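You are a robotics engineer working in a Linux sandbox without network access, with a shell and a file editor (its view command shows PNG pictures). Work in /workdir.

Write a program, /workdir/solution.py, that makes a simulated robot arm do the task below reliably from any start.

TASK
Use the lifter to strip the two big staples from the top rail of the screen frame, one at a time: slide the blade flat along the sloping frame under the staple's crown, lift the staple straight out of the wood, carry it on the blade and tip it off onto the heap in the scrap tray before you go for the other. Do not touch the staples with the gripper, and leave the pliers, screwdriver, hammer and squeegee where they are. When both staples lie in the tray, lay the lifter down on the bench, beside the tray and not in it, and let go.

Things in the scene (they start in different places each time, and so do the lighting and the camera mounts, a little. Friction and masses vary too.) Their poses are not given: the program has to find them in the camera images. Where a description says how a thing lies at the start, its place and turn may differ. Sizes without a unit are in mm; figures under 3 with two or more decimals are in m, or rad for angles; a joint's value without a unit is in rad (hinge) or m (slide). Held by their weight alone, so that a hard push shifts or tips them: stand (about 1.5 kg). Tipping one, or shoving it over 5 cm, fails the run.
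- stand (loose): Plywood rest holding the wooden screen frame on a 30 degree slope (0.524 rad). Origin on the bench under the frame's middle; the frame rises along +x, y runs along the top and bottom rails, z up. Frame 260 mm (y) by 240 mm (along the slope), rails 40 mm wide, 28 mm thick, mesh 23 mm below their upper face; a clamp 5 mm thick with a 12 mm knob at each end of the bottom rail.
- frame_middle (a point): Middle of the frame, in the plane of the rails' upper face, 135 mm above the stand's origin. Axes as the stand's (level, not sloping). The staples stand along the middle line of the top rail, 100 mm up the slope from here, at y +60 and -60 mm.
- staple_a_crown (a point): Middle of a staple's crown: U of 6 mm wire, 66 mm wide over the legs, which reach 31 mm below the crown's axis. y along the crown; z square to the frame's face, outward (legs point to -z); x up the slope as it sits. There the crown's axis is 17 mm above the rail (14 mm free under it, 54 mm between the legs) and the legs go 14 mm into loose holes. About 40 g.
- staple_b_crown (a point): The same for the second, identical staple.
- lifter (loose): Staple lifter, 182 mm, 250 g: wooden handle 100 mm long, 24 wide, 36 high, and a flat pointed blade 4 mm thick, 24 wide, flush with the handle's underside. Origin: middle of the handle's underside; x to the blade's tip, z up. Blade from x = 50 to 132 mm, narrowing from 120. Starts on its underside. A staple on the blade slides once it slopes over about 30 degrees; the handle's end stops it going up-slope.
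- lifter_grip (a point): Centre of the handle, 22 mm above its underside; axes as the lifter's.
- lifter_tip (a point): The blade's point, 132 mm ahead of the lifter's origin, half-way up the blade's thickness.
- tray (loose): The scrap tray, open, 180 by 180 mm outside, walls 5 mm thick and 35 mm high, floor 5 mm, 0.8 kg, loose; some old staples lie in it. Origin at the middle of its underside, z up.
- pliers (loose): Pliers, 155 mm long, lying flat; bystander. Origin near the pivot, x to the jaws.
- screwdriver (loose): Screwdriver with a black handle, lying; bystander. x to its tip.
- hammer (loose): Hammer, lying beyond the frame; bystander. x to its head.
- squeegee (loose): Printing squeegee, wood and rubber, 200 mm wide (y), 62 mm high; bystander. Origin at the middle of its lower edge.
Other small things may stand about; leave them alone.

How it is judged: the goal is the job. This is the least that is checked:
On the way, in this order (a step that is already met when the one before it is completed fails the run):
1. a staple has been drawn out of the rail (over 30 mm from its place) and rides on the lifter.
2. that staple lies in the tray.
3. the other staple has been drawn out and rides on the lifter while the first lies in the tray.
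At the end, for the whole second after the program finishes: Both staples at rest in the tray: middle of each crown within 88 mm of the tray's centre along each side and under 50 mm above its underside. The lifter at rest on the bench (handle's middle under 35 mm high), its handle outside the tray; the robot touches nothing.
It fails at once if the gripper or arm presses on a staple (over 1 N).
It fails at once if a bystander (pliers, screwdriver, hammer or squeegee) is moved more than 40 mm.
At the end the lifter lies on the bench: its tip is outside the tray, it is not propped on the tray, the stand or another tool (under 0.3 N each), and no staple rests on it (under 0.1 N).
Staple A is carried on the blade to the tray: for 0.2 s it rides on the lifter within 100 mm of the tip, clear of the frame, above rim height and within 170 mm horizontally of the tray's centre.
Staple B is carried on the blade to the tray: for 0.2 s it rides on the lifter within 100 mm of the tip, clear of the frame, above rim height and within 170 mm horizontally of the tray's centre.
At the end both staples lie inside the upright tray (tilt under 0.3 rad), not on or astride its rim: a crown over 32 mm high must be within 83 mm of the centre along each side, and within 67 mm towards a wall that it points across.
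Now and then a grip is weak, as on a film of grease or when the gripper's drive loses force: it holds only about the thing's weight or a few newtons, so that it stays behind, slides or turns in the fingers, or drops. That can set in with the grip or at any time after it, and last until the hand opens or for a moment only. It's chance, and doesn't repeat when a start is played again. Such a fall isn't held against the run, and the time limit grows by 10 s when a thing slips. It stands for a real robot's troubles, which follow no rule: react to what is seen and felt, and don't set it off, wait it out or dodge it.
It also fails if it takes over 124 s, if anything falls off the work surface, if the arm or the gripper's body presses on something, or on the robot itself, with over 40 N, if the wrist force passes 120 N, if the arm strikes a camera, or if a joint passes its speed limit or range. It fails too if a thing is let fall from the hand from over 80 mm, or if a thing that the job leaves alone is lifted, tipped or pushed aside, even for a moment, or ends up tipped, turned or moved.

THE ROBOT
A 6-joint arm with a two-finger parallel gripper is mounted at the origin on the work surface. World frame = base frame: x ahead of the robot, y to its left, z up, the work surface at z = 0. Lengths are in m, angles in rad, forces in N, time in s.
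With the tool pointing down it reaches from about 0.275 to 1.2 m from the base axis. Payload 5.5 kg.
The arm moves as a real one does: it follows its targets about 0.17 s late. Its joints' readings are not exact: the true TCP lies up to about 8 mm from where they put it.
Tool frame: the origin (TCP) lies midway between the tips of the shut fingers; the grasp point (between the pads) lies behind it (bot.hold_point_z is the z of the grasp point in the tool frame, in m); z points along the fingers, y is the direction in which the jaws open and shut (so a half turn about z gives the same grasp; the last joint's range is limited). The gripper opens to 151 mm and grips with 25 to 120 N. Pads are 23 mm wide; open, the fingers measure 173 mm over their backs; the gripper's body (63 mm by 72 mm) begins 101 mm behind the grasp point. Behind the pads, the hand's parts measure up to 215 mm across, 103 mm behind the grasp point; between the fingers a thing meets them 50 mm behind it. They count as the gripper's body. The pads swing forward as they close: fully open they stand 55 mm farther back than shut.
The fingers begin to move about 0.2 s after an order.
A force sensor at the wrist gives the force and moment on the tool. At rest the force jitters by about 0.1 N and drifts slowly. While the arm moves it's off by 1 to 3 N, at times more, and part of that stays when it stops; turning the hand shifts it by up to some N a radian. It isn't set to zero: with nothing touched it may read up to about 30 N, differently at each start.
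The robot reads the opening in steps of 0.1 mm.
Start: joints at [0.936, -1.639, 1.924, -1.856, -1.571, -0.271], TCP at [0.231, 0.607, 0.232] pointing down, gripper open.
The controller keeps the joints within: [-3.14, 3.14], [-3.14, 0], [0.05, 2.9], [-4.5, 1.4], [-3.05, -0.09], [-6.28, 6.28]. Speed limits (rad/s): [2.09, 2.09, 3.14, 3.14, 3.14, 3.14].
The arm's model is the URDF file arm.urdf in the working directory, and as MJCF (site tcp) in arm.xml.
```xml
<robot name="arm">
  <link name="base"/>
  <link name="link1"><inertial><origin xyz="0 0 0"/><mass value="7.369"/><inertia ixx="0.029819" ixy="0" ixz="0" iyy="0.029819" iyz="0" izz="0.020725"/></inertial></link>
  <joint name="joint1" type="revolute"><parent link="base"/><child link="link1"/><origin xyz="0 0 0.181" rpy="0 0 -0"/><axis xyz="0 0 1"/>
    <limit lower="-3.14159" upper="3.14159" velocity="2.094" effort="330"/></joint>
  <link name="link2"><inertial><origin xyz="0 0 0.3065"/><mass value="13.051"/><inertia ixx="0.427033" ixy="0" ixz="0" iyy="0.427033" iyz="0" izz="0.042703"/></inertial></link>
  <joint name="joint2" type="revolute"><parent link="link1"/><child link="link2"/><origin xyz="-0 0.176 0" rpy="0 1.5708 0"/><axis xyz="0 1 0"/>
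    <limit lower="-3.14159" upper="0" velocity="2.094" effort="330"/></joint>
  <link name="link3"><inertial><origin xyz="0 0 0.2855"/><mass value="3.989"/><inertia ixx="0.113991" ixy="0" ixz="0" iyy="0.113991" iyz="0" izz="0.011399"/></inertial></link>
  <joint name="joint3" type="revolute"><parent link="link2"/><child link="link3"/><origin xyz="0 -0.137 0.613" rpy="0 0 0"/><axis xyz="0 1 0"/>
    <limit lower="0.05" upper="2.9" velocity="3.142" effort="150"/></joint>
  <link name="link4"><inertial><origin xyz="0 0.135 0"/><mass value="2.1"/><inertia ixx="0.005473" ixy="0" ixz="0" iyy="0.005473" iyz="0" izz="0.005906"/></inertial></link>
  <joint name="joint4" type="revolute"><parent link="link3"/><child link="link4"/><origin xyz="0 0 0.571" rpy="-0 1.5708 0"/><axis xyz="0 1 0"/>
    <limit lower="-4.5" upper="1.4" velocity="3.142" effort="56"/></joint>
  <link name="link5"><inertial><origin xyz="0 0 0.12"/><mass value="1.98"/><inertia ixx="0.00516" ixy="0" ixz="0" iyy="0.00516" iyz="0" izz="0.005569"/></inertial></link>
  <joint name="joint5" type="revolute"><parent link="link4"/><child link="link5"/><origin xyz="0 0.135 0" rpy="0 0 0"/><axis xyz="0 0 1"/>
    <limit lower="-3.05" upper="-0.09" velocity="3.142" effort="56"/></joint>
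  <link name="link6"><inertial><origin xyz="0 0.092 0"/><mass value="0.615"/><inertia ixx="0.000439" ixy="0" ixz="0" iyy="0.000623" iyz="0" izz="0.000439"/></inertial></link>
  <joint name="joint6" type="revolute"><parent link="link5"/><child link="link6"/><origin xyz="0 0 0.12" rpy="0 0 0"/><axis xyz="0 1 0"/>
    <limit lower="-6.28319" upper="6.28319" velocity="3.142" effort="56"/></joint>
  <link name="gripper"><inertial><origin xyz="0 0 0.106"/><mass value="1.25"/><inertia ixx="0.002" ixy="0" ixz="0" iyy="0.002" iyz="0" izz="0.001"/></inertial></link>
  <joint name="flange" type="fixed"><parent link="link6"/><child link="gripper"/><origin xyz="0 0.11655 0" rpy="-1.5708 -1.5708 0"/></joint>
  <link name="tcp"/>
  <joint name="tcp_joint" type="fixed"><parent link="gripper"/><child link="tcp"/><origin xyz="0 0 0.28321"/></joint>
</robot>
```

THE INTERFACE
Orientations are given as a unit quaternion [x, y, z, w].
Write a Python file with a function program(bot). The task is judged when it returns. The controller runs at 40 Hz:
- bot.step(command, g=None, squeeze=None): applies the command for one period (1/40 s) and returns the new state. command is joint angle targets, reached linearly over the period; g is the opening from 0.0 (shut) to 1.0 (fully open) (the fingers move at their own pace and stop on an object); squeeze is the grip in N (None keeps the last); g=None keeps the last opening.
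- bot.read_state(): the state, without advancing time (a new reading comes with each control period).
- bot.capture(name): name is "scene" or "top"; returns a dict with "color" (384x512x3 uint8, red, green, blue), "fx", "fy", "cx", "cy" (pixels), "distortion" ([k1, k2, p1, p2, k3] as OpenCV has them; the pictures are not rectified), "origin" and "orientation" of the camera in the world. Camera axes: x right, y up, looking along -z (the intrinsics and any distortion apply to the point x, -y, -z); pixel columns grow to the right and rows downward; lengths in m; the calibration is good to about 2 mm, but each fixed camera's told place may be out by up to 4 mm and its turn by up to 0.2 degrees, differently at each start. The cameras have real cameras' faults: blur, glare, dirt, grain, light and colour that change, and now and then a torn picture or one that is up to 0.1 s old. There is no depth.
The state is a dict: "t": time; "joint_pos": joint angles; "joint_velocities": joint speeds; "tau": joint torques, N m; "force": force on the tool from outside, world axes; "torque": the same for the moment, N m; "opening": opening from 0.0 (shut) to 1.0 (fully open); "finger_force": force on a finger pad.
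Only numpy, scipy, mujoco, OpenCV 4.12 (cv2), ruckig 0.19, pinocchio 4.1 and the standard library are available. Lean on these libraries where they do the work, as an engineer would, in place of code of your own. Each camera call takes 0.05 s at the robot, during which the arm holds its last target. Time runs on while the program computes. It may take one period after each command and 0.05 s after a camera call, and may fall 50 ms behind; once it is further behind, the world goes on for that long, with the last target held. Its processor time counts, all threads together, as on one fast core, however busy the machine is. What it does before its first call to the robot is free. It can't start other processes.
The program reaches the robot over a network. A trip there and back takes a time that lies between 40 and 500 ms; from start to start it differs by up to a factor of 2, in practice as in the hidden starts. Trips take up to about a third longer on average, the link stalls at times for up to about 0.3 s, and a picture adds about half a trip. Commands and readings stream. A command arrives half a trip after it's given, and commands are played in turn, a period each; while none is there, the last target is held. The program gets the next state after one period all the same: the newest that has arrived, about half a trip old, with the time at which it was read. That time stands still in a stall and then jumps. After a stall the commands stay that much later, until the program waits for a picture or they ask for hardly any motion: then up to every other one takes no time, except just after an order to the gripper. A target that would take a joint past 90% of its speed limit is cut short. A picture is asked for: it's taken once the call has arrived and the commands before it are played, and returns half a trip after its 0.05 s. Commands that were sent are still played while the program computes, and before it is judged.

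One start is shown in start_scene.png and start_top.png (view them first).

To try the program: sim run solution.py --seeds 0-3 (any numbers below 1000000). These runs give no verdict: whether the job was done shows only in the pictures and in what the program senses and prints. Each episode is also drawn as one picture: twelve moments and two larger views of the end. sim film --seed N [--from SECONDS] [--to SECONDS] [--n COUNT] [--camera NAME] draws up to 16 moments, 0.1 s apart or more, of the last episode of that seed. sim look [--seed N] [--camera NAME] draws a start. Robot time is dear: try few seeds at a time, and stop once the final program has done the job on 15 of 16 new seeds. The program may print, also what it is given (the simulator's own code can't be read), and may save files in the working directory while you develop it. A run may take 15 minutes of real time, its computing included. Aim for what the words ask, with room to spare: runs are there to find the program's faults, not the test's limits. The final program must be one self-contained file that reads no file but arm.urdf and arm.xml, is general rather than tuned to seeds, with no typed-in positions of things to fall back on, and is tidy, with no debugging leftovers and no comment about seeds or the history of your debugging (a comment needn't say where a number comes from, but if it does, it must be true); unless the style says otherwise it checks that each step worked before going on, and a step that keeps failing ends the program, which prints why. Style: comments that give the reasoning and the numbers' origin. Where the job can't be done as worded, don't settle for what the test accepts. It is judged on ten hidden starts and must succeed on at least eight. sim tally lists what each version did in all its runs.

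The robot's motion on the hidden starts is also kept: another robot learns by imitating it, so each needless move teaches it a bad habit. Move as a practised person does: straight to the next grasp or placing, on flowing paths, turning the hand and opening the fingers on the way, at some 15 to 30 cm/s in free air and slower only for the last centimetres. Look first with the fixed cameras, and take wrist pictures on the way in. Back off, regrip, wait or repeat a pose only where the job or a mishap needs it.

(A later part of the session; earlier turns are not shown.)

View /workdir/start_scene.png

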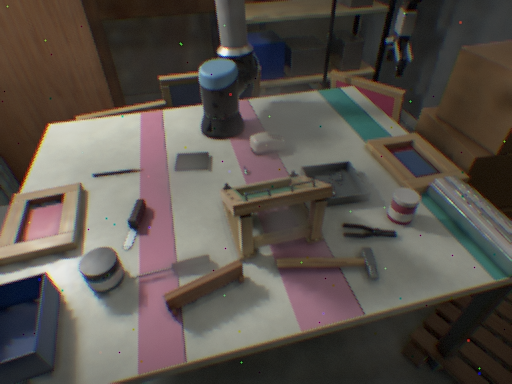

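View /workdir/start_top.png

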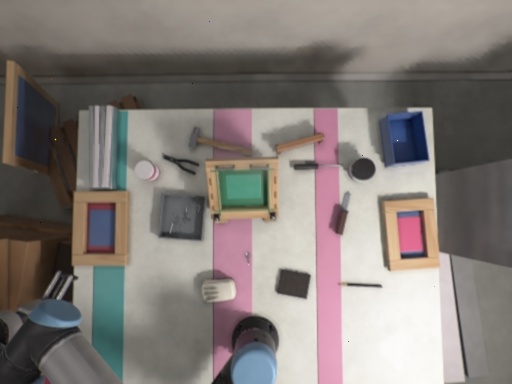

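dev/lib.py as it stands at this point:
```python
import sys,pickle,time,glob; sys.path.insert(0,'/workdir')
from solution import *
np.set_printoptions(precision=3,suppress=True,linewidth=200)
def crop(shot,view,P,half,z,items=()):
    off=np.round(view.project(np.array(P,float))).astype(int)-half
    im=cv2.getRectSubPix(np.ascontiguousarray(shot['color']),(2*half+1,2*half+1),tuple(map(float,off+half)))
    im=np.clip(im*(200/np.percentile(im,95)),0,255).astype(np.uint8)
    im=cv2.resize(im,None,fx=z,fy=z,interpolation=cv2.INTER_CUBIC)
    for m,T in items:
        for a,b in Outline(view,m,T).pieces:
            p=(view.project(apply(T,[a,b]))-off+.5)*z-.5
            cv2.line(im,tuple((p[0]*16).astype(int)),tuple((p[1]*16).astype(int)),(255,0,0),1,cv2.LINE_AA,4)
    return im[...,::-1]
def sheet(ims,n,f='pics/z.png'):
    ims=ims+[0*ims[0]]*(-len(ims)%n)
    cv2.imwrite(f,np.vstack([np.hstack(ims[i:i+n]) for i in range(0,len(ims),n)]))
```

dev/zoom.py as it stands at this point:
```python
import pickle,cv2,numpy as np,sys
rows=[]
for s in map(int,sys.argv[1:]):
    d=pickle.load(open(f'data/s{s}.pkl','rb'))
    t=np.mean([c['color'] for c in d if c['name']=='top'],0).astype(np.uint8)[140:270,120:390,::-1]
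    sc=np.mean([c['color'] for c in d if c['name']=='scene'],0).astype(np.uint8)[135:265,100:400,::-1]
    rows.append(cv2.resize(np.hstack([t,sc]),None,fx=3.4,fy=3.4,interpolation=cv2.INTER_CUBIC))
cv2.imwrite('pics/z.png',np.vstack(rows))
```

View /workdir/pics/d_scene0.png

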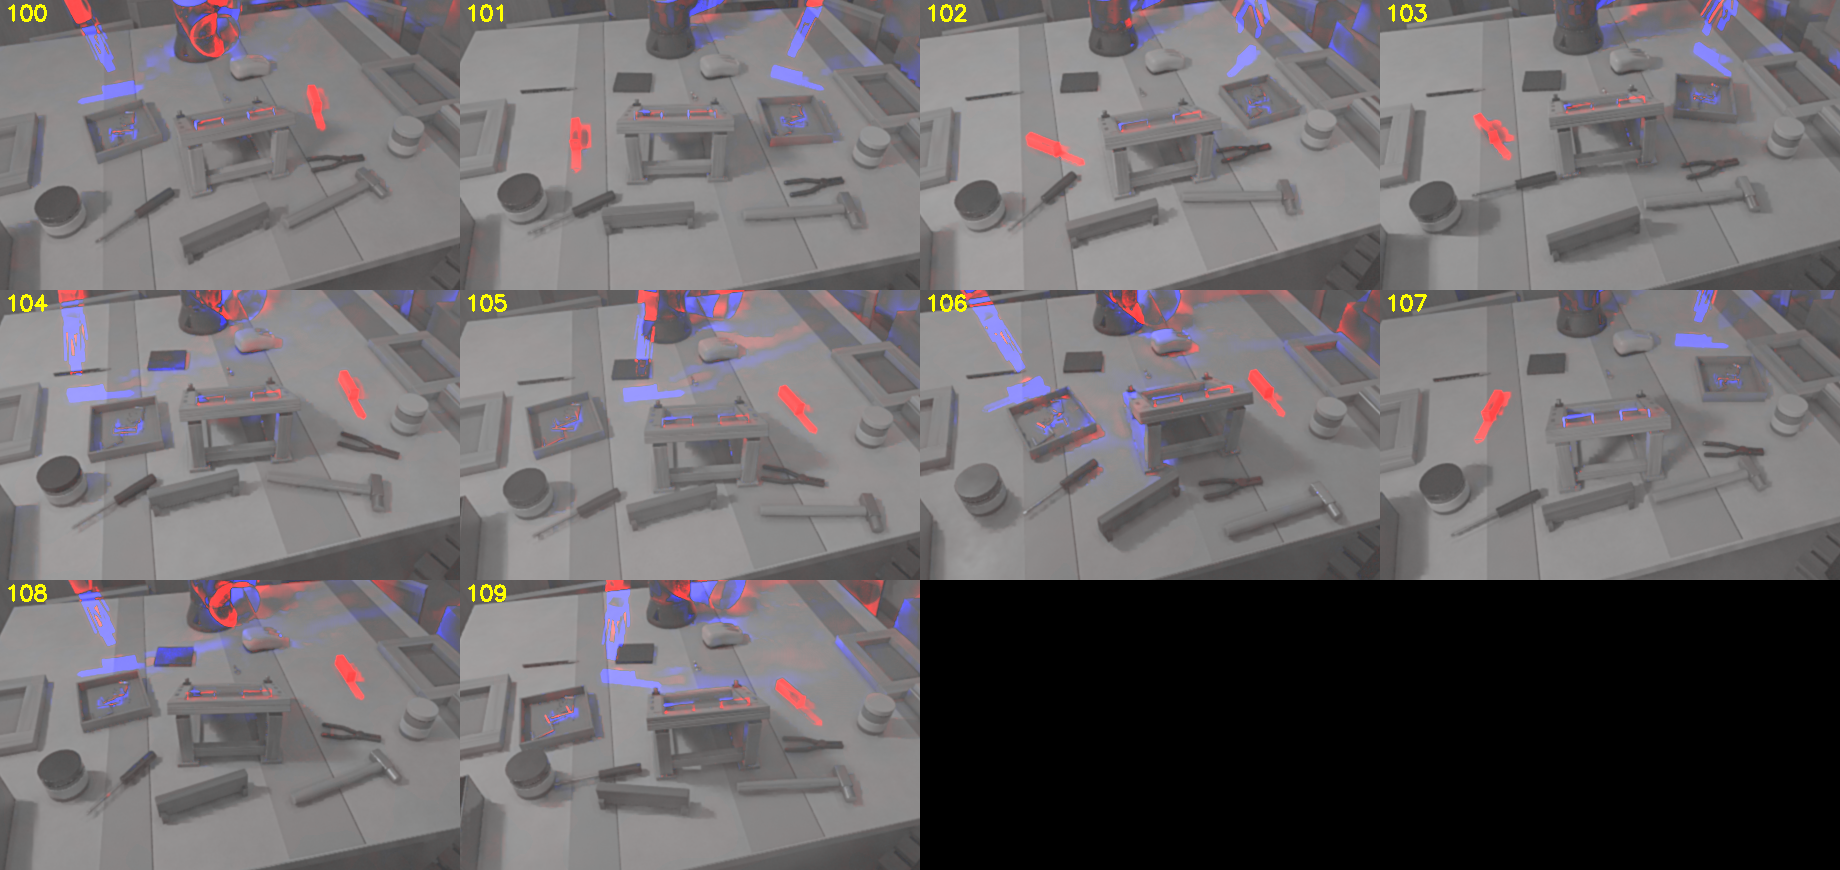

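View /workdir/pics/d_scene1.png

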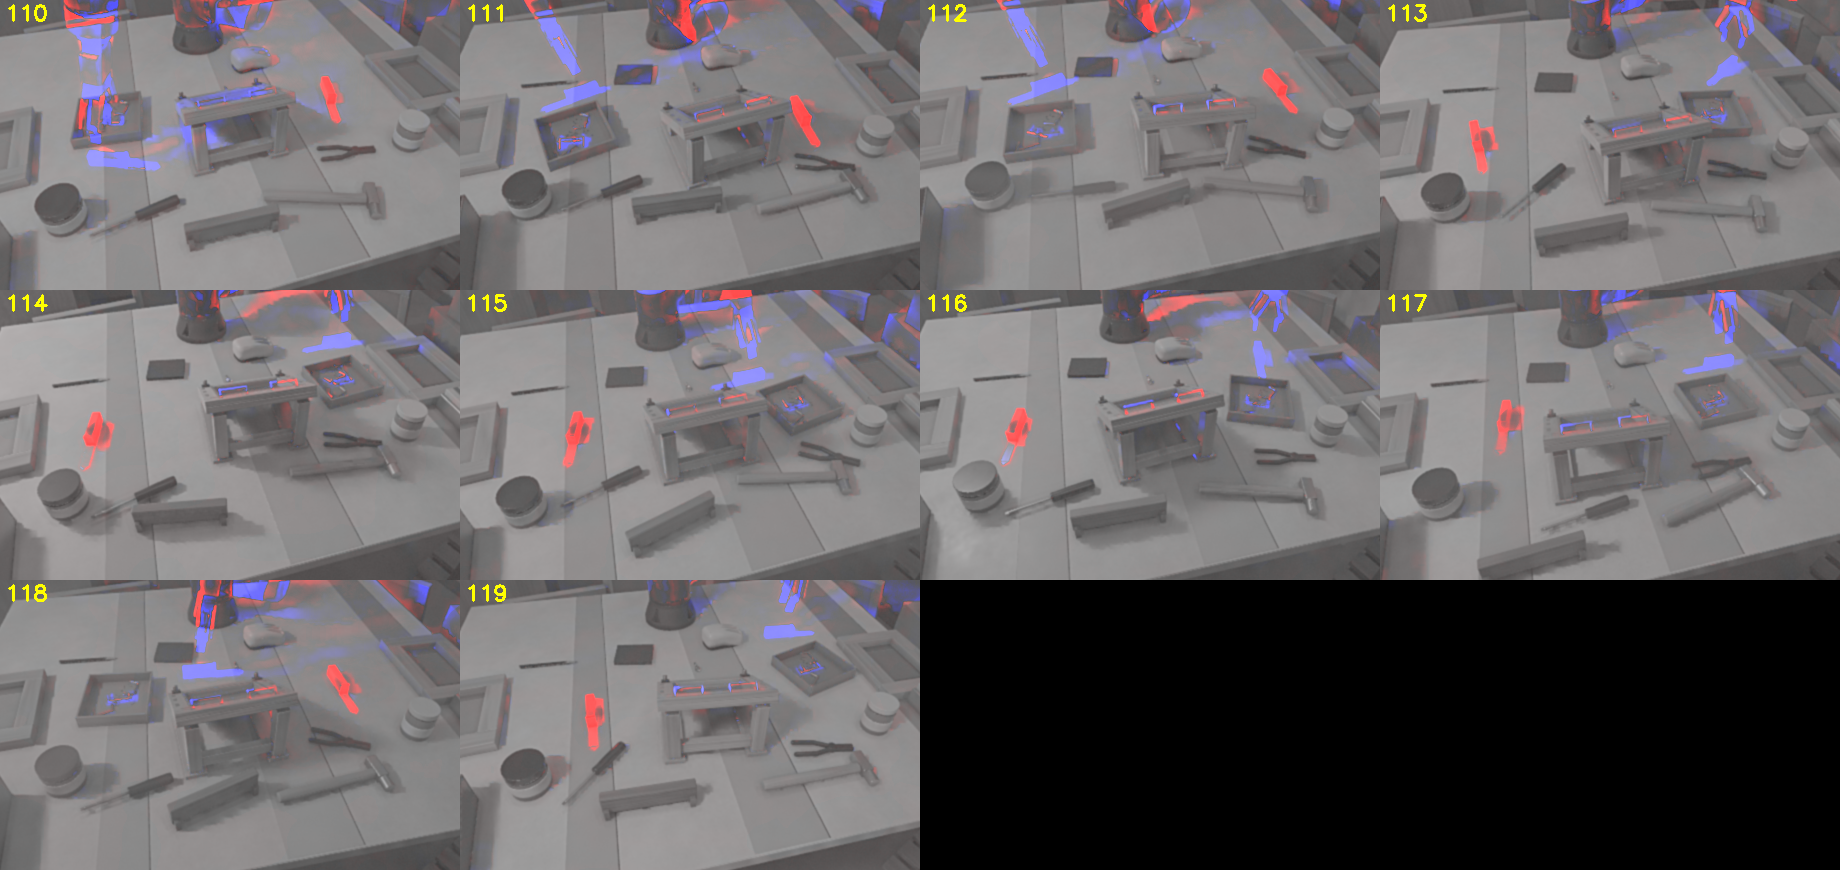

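```bash
cd /workdir && python - <<'E'
import cv2,numpy as np
pos={100:(122,128),101:(335,122),102:(340,102),103:(335,97),104:(125,135),105:(108,135),106:(135,130),107:(352,88),108:(115,122),109:(100,135),110:(108,120),111:(115,132),112:(125,128),113:(335,110),114:(342,90),115:(340,113),116:(342,110),117:(336,108),118:(115,118),119:(352,86)}
ims=[]
for s,(x,y) in pos.items():
    im=cv2.imread(f'pics/fl/scene_{s}.png'); x+=60;y+=110
    o=np.hstack([cv2.resize(im[y-30:y+30,k+x-38:k+x+38],None,fx=3.2,fy=3.2,interpolation=cv2.INTER_CUBIC) for k in (0,600)])
    cv2.putText(o,str(s),(5,20),0,.7,(0,255,255),2); ims.append(o)
cv2.imwrite('pics/z.png',np.vstack([np.hstack(ims[i:i+4]) for i in range(0,20,4)]))
E
```

View /workdir/pics/z.png

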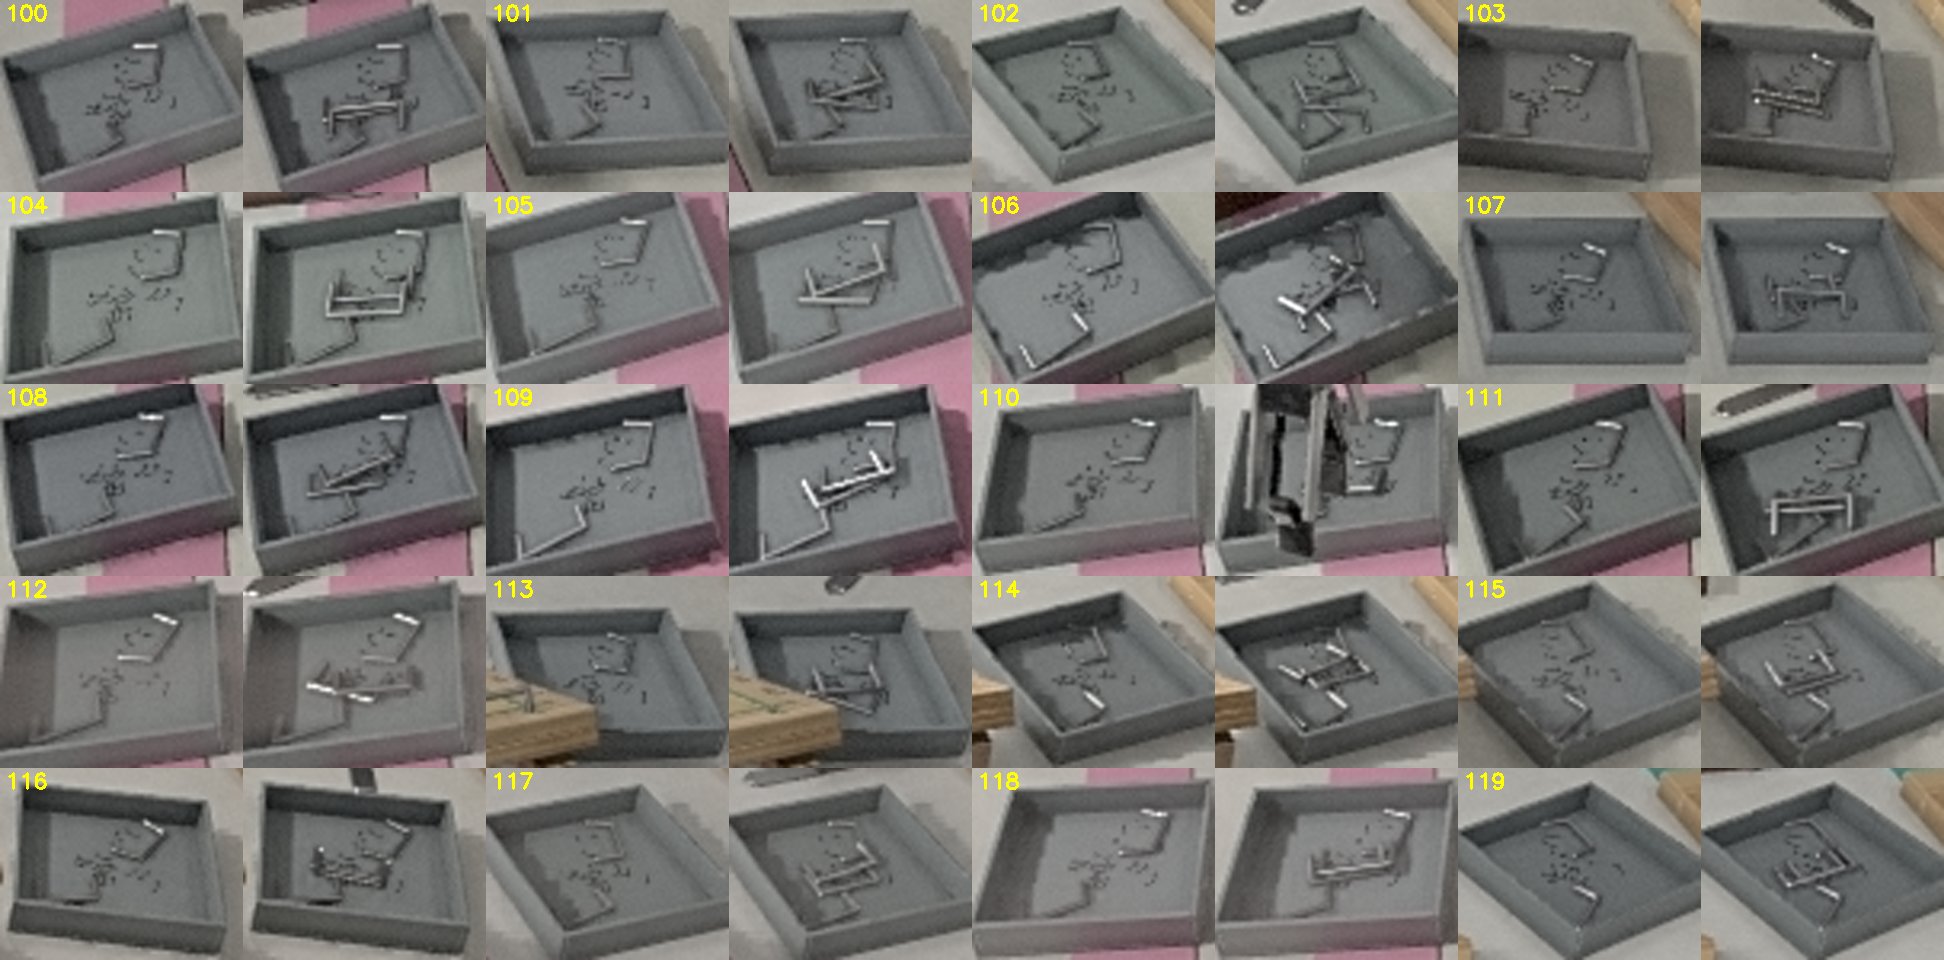

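```bash
cd /workdir && cat > dev/t14.py <<'E'
from lib import *
class B:
    def read_state(s): return dict(joint_pos=np.zeros(6))
arm=Arm(B())
W=1500;H=150;img=np.full((H*9,W,3),255,np.uint8)
for k,f in enumerate(sorted(glob.glob('data/[cf]_*.pkl'))):
    r=pickle.load(open(f,'rb')); L=r['log']
    t=np.array([l['t'] for l in L]); F=np.array([l['force'] for l in L]); F-=F[0]
    z=np.array([arm.fk(l['joint_pos'])[2,3] for l in L])
    cv2.putText(img,f[5:-4],(5,k*H+15),0,.5,(0,0,0))
    for v in (-10,0,10): cv2.line(img,(0,k*H+75-v*4),(W,k*H+75-v*4),(220,220,220))
    for y,c in ((F[:,0],(0,0,255)),(F[:,1],(0,160,0)),(F[:,2],(255,0,0)),(z*100-15,(120,120,120))):
        cv2.polylines(img,[np.c_[t*32,k*H+75-np.clip(y,-18,18)*4].astype(np.int32)],False,c)
cv2.imwrite('pics/z.png',img)
E
python dev/t14.py
python - <<'E'
import cv2,numpy as np
ims=[]
for s in range(100,120):
    im=cv2.imread(f'pics/fl/top_{s}.png').astype(np.float32).mean(2)
    a,b=[cv2.GaussianBlur(x,(0,0),.6) for x in (im[:,:600],im[:,600:])]
    d=np.log((b+8)/(a+8)); d-=cv2.medianBlur(np.clip(128+100*d,0,255).astype(np.uint8),21)/100.-1.28
    o=np.dstack([a*.5+60]*3); o[...,2]+=600*np.maximum(d,0); o[...,0]+=600*np.maximum(-d,0)
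    o=np.clip(o,0,255).astype(np.uint8)[125:360,100:480].copy(); cv2.putText(o,str(s),(5,20),0,.7,(0,255,255),2); ims.append(o)
cv2.imwrite('pics/d_top.png',np.vstack([np.hstack(ims[i:i+5]) for i in range(0,20,5)]))
E
```

View /workdir/pics/z.png

View /workdir/pics/d_top.png

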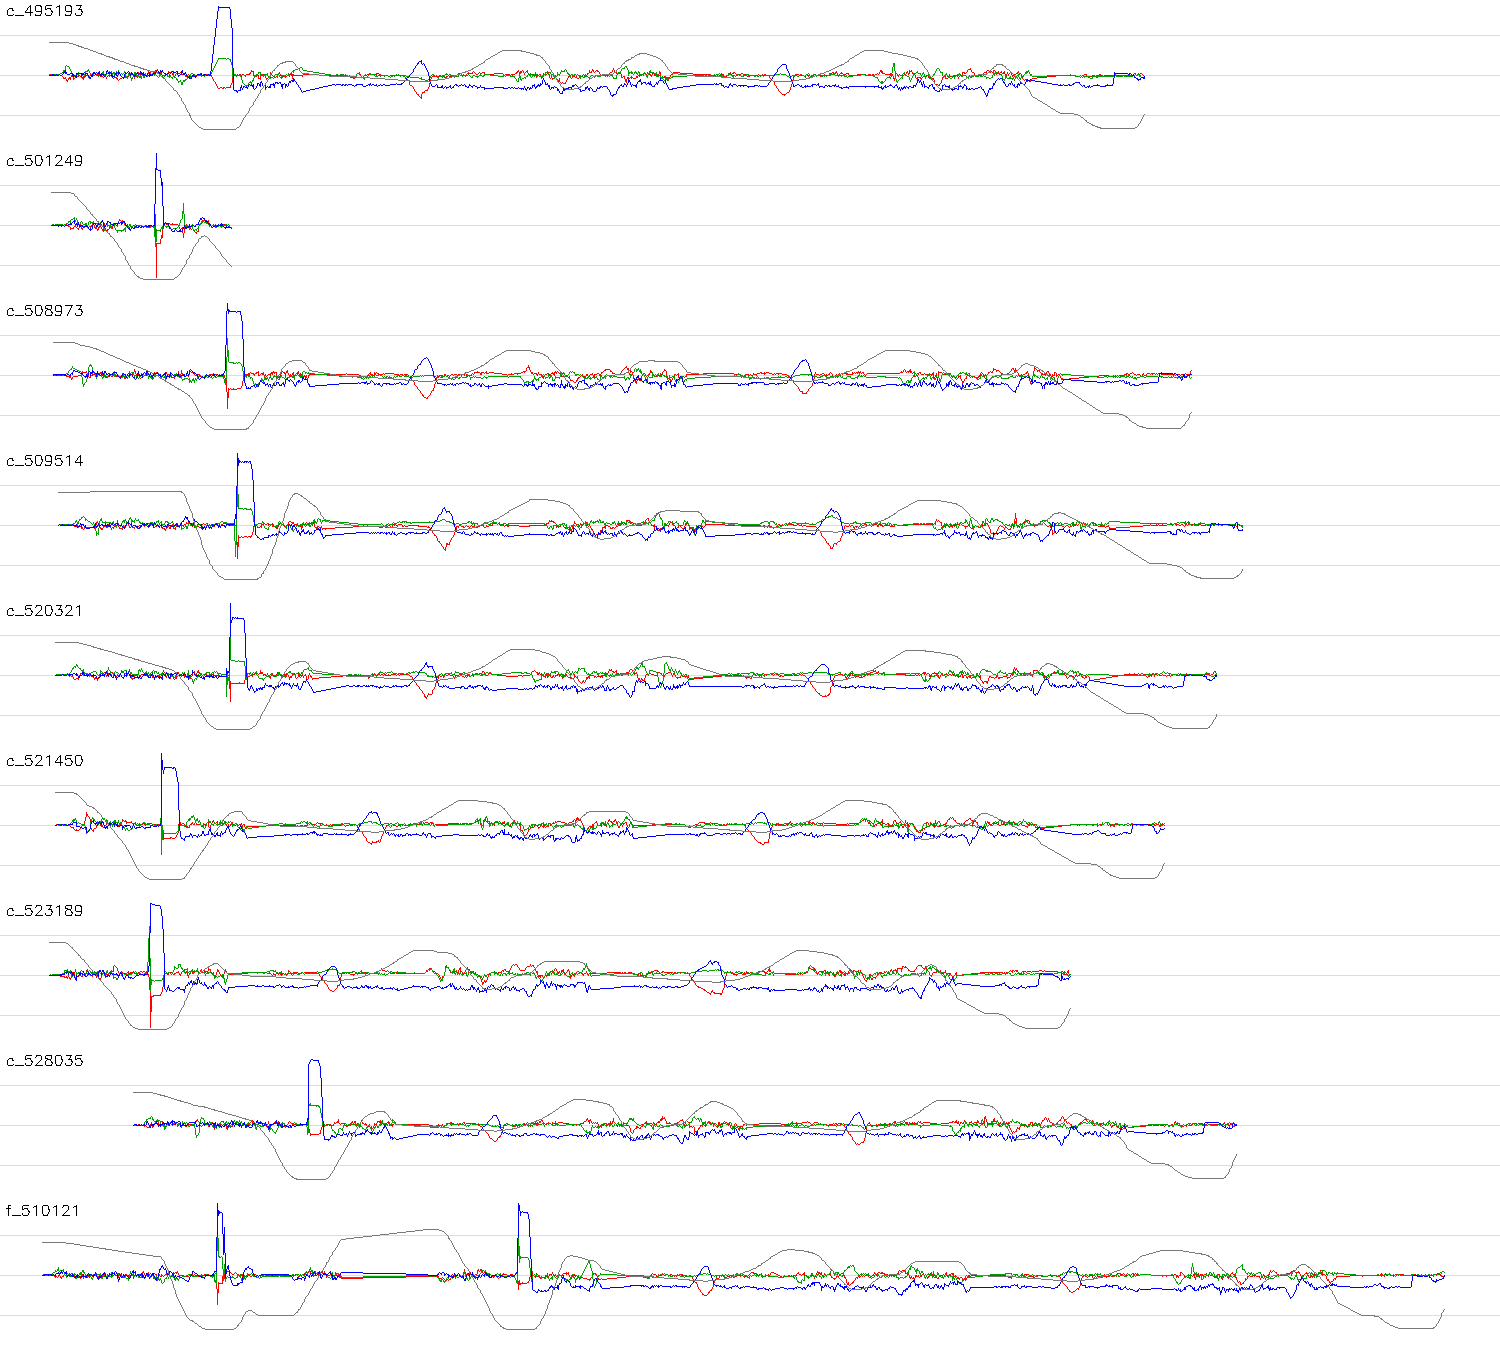

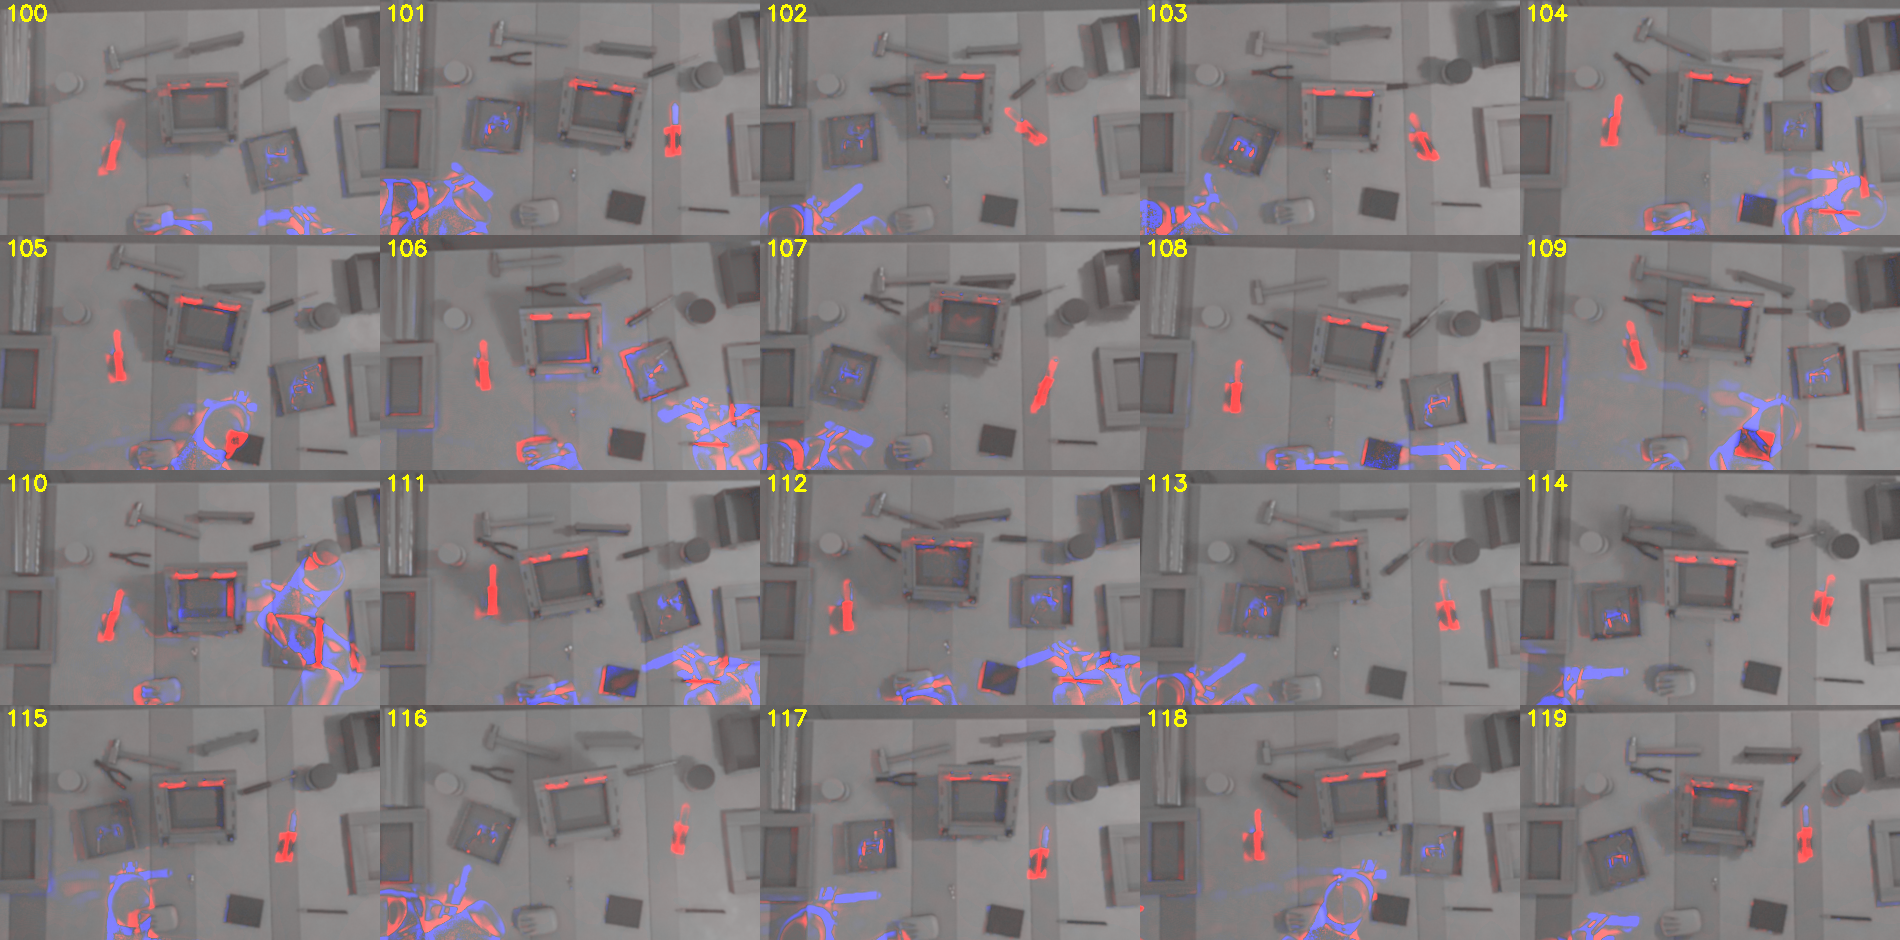

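```bash
cd /workdir && python - <<'E'
import cv2,numpy as np
def hp(x):
    x=np.log(x.astype(np.float32).mean(2)+8); return cv2.GaussianBlur(x,(0,0),.7)-cv2.GaussianBlur(x,(0,0),2.5)
def shifts(a,b,h=9,m=5):
    out=[]
    pts=cv2.goodFeaturesToTrack(a,400,.01,6,blockSize=5)[:,0].astype(int)
    for x,y in pts:
        if not(h+m<x<a.shape[1]-h-m-1 and h+m<y<a.shape[0]-h-m-1): continue
        r=cv2.matchTemplate(b[y-h-m:y+h+m+1,x-h-m:x+h+m+1],a[y-h:y+h+1,x-h:x+h+1],cv2.TM_CCOEFF_NORMED)
        r=cv2.resize(r,None,fx=5,fy=5,interpolation=cv2.INTER_CUBIC); _,v,_,l=cv2.minMaxLoc(r)
        d=(np.array(l)-(r.shape[0]-1)/2)/5
        if v>.8 and np.hypot(*d)>.5: out.append((int(x),int(y),d.round(1).tolist()))
    return out
for s in range(100,120):
    for c in ('top','scene'):
        im=cv2.imread(f'pics/fl/{c}_{s}.png'); o=shifts(hp(im[:,:600]),hp(im[:,600:]))
        if o: print(s,c,len(o),o[:6])
im=cv2.imread('pics/film_50_103.png'); print('103 first',shifts(hp(im[:225,:300]),hp(im[450:675,900:]),6,3))
E
```

```text
100 top 1 [(345, 206, [-0.4, 0.4])]
100 scene 17 [(193, 223, [0.6, 0.0]), (15, 213, [0.4, 0.6]), (186, 221, [0.6, 0.0]), (459, 152, [0.4, 0.4]), (523, 191, [-0.4, -0.4]), (521, 213, [-0.4, -0.4])]
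101 top 6 [(178, 209, [0.4, -0.4]), (311, 399, [0.6, 0.6]), (497, 275, [-0.2, -0.6]), (544, 429, [-0.4, -3.6]), (541, 400, [-0.6, -5.4]), (432, 335, [5.4, 0.4])]
101 scene 22 [(491, 399, [-0.4, -0.4]), (245, 90, [0.6, 0.2]), (499, 407, [0.4, 0.4]), (571, 259, [0.4, 0.4]), (581, 267, [0.4, 0.4]), (530, 227, [-0.4, -0.4])]
102 top 6 [(314, 385, [0.4, 0.4]), (361, 210, [0.4, -0.4]), (295, 398, [0.4, 0.6]), (403, 216, [-0.4, -0.4]), (538, 423, [-0.6, -3.6]), (536, 415, [-0.6, -3.6])]
102 scene 20 [(266, 77, [2.4, 1.2]), (307, 181, [-0.6, 0.2]), (490, 381, [0.4, 0.4]), (522, 408, [0.4, 0.4]), (512, 207, [-0.4, -0.4]), (532, 219, [0.4, 0.4])]
103 top 2 [(275, 219, [0.0, 0.6]), (284, 225, [-0.2, 1.2])]
103 scene 15 [(486, 384, [-0.4, -0.4]), (230, 84, [0.6, 0.0]), (445, 61, [-1.2, 5.4]), (461, 148, [-0.4, -0.4]), (273, 73, [1.4, 1.0]), (253, 217, [-0.6, 0.2])]
104 top 7 [(222, 207, [-0.4, -0.4]), (229, 200, [0.4, 0.4]), (325, 320, [0.6, 0.0]), (274, 203, [-0.2, 0.6]), (211, 200, [0.4, 0.4]), (218, 191, [0.4, 0.4])]
104 scene 25 [(507, 359, [0.4, 0.4]), (491, 374, [0.4, 0.4]), (281, 143, [-0.4, 0.4]), (544, 208, [0.4, 0.4]), (149, 191, [3.4, -0.4]), (555, 399, [0.4, 0.4])]
105 top 3 [(422, 341, [5.4, 0.4]), (538, 407, [0.4, 3.2]), (541, 424, [-0.4, -2.8])]
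105 scene 18 [(493, 383, [0.4, 0.4]), (580, 251, [0.4, 0.4]), (553, 405, [0.4, 0.4]), (575, 247, [0.4, 0.4]), (558, 409, [0.4, 0.4]), (555, 229, [0.4, 0.4])]
106 top 6 [(497, 299, [-0.4, -3.4]), (386, 281, [1.4, -0.4]), (376, 284, [-0.4, 0.4]), (358, 204, [-0.4, 0.4]), (547, 414, [-0.4, -2.4]), (353, 280, [0.2, 0.6])]
106 scene 6 [(230, 72, [0.6, 0.0]), (128, 113, [5.4, -0.8]), (146, 193, [-4.0, 0.4]), (201, 220, [0.4, -0.4]), (524, 204, [0.4, 0.4]), (143, 324, [-0.4, 0.4])]
107 top 3 [(265, 416, [0.6, 0.4]), (267, 408, [0.4, 0.4]), (481, 273, [-0.4, -3.4])]
107 scene 21 [(507, 356, [0.4, 0.4]), (275, 66, [0.6, 0.4]), (289, 20, [4.0, -0.4]), (148, 321, [-0.4, 0.4]), (232, 77, [0.6, 0.0]), (526, 201, [0.4, 0.4])]
108 top 11 [(387, 208, [0.4, -0.4]), (371, 218, [0.4, -0.4]), (323, 353, [0.8, 0.2]), (380, 209, [-0.4, 0.4]), (397, 202, [0.4, -0.4]), (231, 221, [0.6, 0.4])]
108 scene 4 [(479, 152, [-0.4, -0.4]), (563, 233, [-0.4, -0.4]), (193, 305, [0.4, -0.4]), (578, 244, [-0.4, -0.4])]
109 top 5 [(307, 382, [-0.2, 0.6]), (135, 311, [-0.6, 0.2]), (409, 337, [5.4, 0.4]), (482, 290, [-0.4, -4.0]), (283, 198, [0.0, 0.6])]
109 scene 4 [(202, 124, [-5.4, 0.6]), (505, 388, [-0.4, -0.4]), (578, 244, [-0.4, -0.4]), (543, 213, [-0.4, -0.4])]
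110 top 3 [(280, 235, [0.0, 0.6]), (540, 408, [0.6, 4.0]), (287, 239, [0.2, 0.6])]
110 scene 22 [(228, 84, [1.4, -0.2]), (507, 362, [0.4, 0.4]), (459, 142, [-0.4, -0.4]), (228, 92, [0.6, 0.0]), (264, 234, [0.6, -0.2]), (546, 423, [0.4, 0.4])]
111 top 4 [(270, 425, [5.4, -3.4]), (273, 419, [4.2, -1.6]), (323, 345, [0.6, -0.4]), (325, 338, [1.0, -0.2])]
111 scene 14 [(510, 370, [0.4, 0.4]), (499, 390, [-0.4, -0.4]), (158, 193, [-3.4, 0.4]), (573, 424, [-0.4, -0.4]), (535, 214, [-0.4, -0.4]), (476, 147, [0.4, 0.4])]
112 top 1 [(322, 342, [0.4, -0.4])]
112 scene 12 [(475, 140, [0.4, 0.4]), (555, 221, [0.4, 0.4]), (576, 422, [-0.4, -0.4]), (457, 168, [0.4, 0.4]), (533, 207, [-0.4, -0.4]), (582, 427, [-0.4, -0.4])]
113 top 4 [(354, 216, [0.4, -0.4]), (295, 402, [0.4, 0.8]), (380, 198, [0.4, -0.4]), (301, 401, [0.4, 0.8])]
113 scene 9 [(246, 90, [0.6, 0.2]), (289, 81, [1.4, 1.2]), (301, 76, [5.4, 0.6]), (569, 259, [-0.4, -0.4]), (250, 85, [0.6, 0.4]), (145, 326, [-0.4, 0.4])]
114 scene 22 [(288, 31, [3.0, -0.2]), (290, 37, [3.0, -0.4]), (501, 384, [-0.4, -0.4]), (560, 252, [-0.4, -0.4]), (241, 73, [0.4, 0.6]), (562, 238, [0.4, 0.4])]
115 top 9 [(224, 208, [0.4, 0.4]), (211, 192, [-0.4, -0.4]), (230, 199, [-0.4, -0.4]), (251, 325, [5.4, -0.4]), (212, 200, [0.4, 0.4]), (493, 276, [-0.2, -0.6])]
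115 scene 15 [(555, 231, [-0.4, -0.4]), (462, 150, [-0.4, -0.4]), (230, 93, [0.6, 0.0]), (137, 344, [0.6, -0.4]), (518, 186, [-0.4, -0.4]), (278, 156, [-0.4, 0.4])]
116 top 4 [(298, 399, [0.2, 1.0]), (287, 406, [0.2, 0.6]), (289, 400, [0.2, 0.6]), (303, 395, [0.2, 0.6])]
116 scene 11 [(237, 85, [0.6, 0.2]), (409, 206, [0.6, 0.2]), (414, 210, [0.6, 0.0]), (515, 381, [0.4, 0.4]), (314, 241, [0.6, -0.2]), (311, 112, [-5.4, 0.4])]
117 top 3 [(293, 200, [0.2, 0.8]), (216, 252, [0.0, -0.8]), (319, 432, [-0.4, -0.4])]
117 scene 9 [(527, 217, [-0.4, -0.4]), (501, 171, [-0.4, -0.4]), (507, 176, [-0.4, -0.4]), (565, 425, [-0.4, -0.4]), (559, 418, [-0.4, -0.4]), (424, 298, [-0.4, -0.4])]
118 top 4 [(337, 314, [0.6, 0.2]), (548, 413, [0.6, 3.6]), (546, 397, [-0.6, -3.8]), (250, 213, [-0.4, -0.4])]
118 scene 8 [(481, 150, [0.4, 0.4]), (507, 401, [-0.4, -0.4]), (542, 217, [0.4, 0.4]), (551, 222, [0.4, 0.4]), (571, 239, [0.4, 0.4]), (506, 160, [0.4, 0.4])]
119 top 7 [(383, 202, [0.4, -0.4]), (367, 222, [-0.4, 0.4]), (373, 208, [-0.4, 0.4]), (373, 223, [0.4, -0.4]), (188, 256, [1.2, -0.4]), (303, 400, [0.4, 0.4])]
119 scene 22 [(307, 61, [3.6, -3.8]), (303, 26, [-1.6, 0.2]), (483, 112, [0.6, 0.2]), (303, 66, [3.6, -3.6]), (302, 49, [1.0, -2.0]), (289, 91, [-0.6, -0.6])]
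103 first [(250, 81, [-0.4, -0.4]), (132, 55, [-0.2, -0.6]), (262, 93, [0.4, 0.4]), (230, 73, [-0.4, -0.4]), (63, 162, [-0.4, 0.4]), (287, 213, [-0.4, -0.4]), (140, 33, [0.6, 0.6]), (231, 67, [-0.4, -0.4]), (226, 62, [-0.4, -0.4]), (226, 125, [-0.4, -0.4]), (257, 86, [-0.4, -0.4]), (196, 97, [0.6, 0.4]), (225, 69, [-0.4, -0.4]), (125, 17, [3.4, -1.6]), (281, 210, [-0.4, -0.4]), (268, 101, [-0.4, -0.4]), (281, 142, [-0.4, -0.4])]
```

```bash
cd /workdir && mkdir -p pics/scan && time (for s in 100 101 102 $(seq 104 119); do for t in 8 12 16 20 24 28; do p=$(sim film --seed $s --from $t --to $((t+3)).75 --n 16 --camera scene | sed 's/picture: //'); mv $p pics/scan/${s}_$t.png; done; done)
cat > dev/t15.py <<'E'
import cv2,numpy as np
def hp(x):
    x=np.log(x.astype(np.float32).mean(2)+8); return cv2.GaussianBlur(x,(0,0),.7)-cv2.GaussianBlur(x,(0,0),2.5)
for s in [100,101,102]+list(range(104,120)):
    fr=[]
    for t in range(8,32,4):
        im=cv2.imread(f'pics/scan/{s}_{t}.png'); fr+=[im[i*225:(i+1)*225,j*300:(j+1)*300] for i in range(4) for j in range(4)]
    ref=cv2.resize(cv2.imread(f'pics/fl/scene_{s}.png')[:,:600],(300,225),interpolation=cv2.INTER_AREA)
    f=ref.astype(float); wood=((f[...,2]-f[...,0])/(f.sum(2)+1)>.1)&(f[...,1]>f[...,0]+10); wood[:95]=0; wood[142:]=0; wood[:,:105]=0; wood[:,190:]=0
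    m=cv2.dilate(wood.astype(np.uint8),np.ones((3,3)))>0
    ys=np.nonzero(m.any(1))[0]; m[:ys[0]+10]=0
    a=hp(fr[0]); gy,gx=np.gradient(a); out=[]
    for k,x in enumerate(fr):
        d=np.linalg.lstsq(np.c_[gx[m],gy[m]],(a-hp(x))[m],rcond=None)[0]; out.append(d)
    out=np.array(out); n=np.hypot(*out.T); k=np.argsort(-n)[:3]
    print(s,[(8+i/4,out[i].round(2).tolist()) for i in k.tolist()],'end',out[-1].round(2))
E
python dev/t15.py
```

```text
100 [(31.5, [0.09000000357627869, -0.0]), (26.25, [0.09000000357627869, -0.0]), (30.25, [0.07000000029802322, -0.03999999910593033])] end [ 0.07 -0.01]
101 [(18.75, [0.07999999821186066, 0.009999999776482582]), (19.0, [0.07999999821186066, 0.009999999776482582]), (19.25, [0.07999999821186066, 0.009999999776482582])] end [0.02 0.01]
102 [(31.0, [-0.03999999910593033, -0.019999999552965164]), (31.25, [-0.03999999910593033, -0.019999999552965164]), (29.0, [-0.03999999910593033, -0.019999999552965164])] end [-0.02 -0.03]
104 [(17.25, [-0.20999999344348907, 0.05999999865889549]), (17.0, [-0.1899999976158142, 0.05999999865889549]), (29.25, [-0.10999999940395355, 0.07000000029802322])] end [0.07 0.  ]
105 [(17.75, [0.11999999731779099, 0.05000000074505806]), (25.0, [0.10999999940395355, 0.009999999776482582]), (29.75, [0.10999999940395355, -0.019999999552965164])] end [ 0.07 -0.06]
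106 [(18.5, [0.1599999964237213, -0.03999999910593033]), (29.0, [0.1599999964237213, -0.029999999329447746]), (15.75, [0.1599999964237213, -0.009999999776482582])] end [ 0.14 -0.03]
107 [(31.5, [-0.019999999552965164, -0.10999999940395355]), (29.5, [-0.019999999552965164, -0.10999999940395355]), (31.25, [-0.029999999329447746, -0.10000000149011612])] end [-0.02 -0.1 ]
108 [(17.0, [-0.09000000357627869, -0.10000000149011612]), (29.5, [-0.07999999821186066, -0.10000000149011612]), (29.25, [-0.07999999821186066, -0.10000000149011612])] end [-0.   -0.01]
109 [(27.25, [-0.3400000035762787, 0.07000000029802322]), (25.75, [-0.28999999165534973, 0.07999999821186066]), (27.0, [-0.18000000715255737, 0.019999999552965164])] end [-0.02 -0.01]
110 [(18.0, [0.3400000035762787, -0.14000000059604645]), (17.75, [0.3400000035762787, -0.14000000059604645]), (17.5, [0.3100000023841858, -0.12999999523162842])] end [ 0.   -0.01]
111 [(19.0, [-0.009999999776482582, -0.07999999821186066]), (31.5, [0.009999999776482582, -0.07000000029802322]), (18.25, [-0.009999999776482582, -0.03999999910593033])] end [-0.03 -0.03]
112 [(28.0, [-0.14000000059604645, 0.07000000029802322]), (27.5, [-0.12999999523162842, 0.09000000357627869]), (16.0, [-0.10999999940395355, 0.09000000357627869])] end [-0.   -0.04]
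113 [(27.25, [-0.019999999552965164, 0.03999999910593033]), (25.75, [-0.029999999329447746, 0.009999999776482582]), (25.0, [-0.019999999552965164, 0.009999999776482582])] end [ 0.01 -0.01]
114 [(9.0, [0.3199999928474426, -0.03999999910593033]), (26.5, [0.09000000357627869, -0.019999999552965164]), (8.75, [0.05999999865889549, -0.07000000029802322])] end [ 0.06 -0.06]
115 [(8.5, [0.05000000074505806, -0.03999999910593033]), (18.75, [-0.05000000074505806, 0.009999999776482582]), (19.0, [-0.05000000074505806, 0.009999999776482582])] end [-0.01 -0.04]
116 [(8.25, [0.05999999865889549, -0.07000000029802322]), (10.75, [-0.05000000074505806, -0.05000000074505806]), (10.5, [-0.05999999865889549, -0.029999999329447746])] end [-0.01 -0.02]
117 [(18.75, [0.05999999865889549, 0.0]), (18.5, [0.05999999865889549, 0.0]), (19.0, [0.05999999865889549, 0.0])] end [ 0.04 -0.01]
118 [(28.75, [-0.09000000357627869, -0.09000000357627869]), (29.0, [-0.09000000357627869, -0.07999999821186066]), (17.0, [-0.07999999821186066, -0.07999999821186066])] end [-0.01 -0.02]
119 [(28.75, [0.03999999910593033, 0.0]), (18.25, [-0.029999999329447746, 0.019999999552965164]), (18.0, [-0.029999999329447746, 0.019999999552965164])] end [0.   0.01]

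real	1m54.170s
user	0m2.550s
sys	0m0.699s
```

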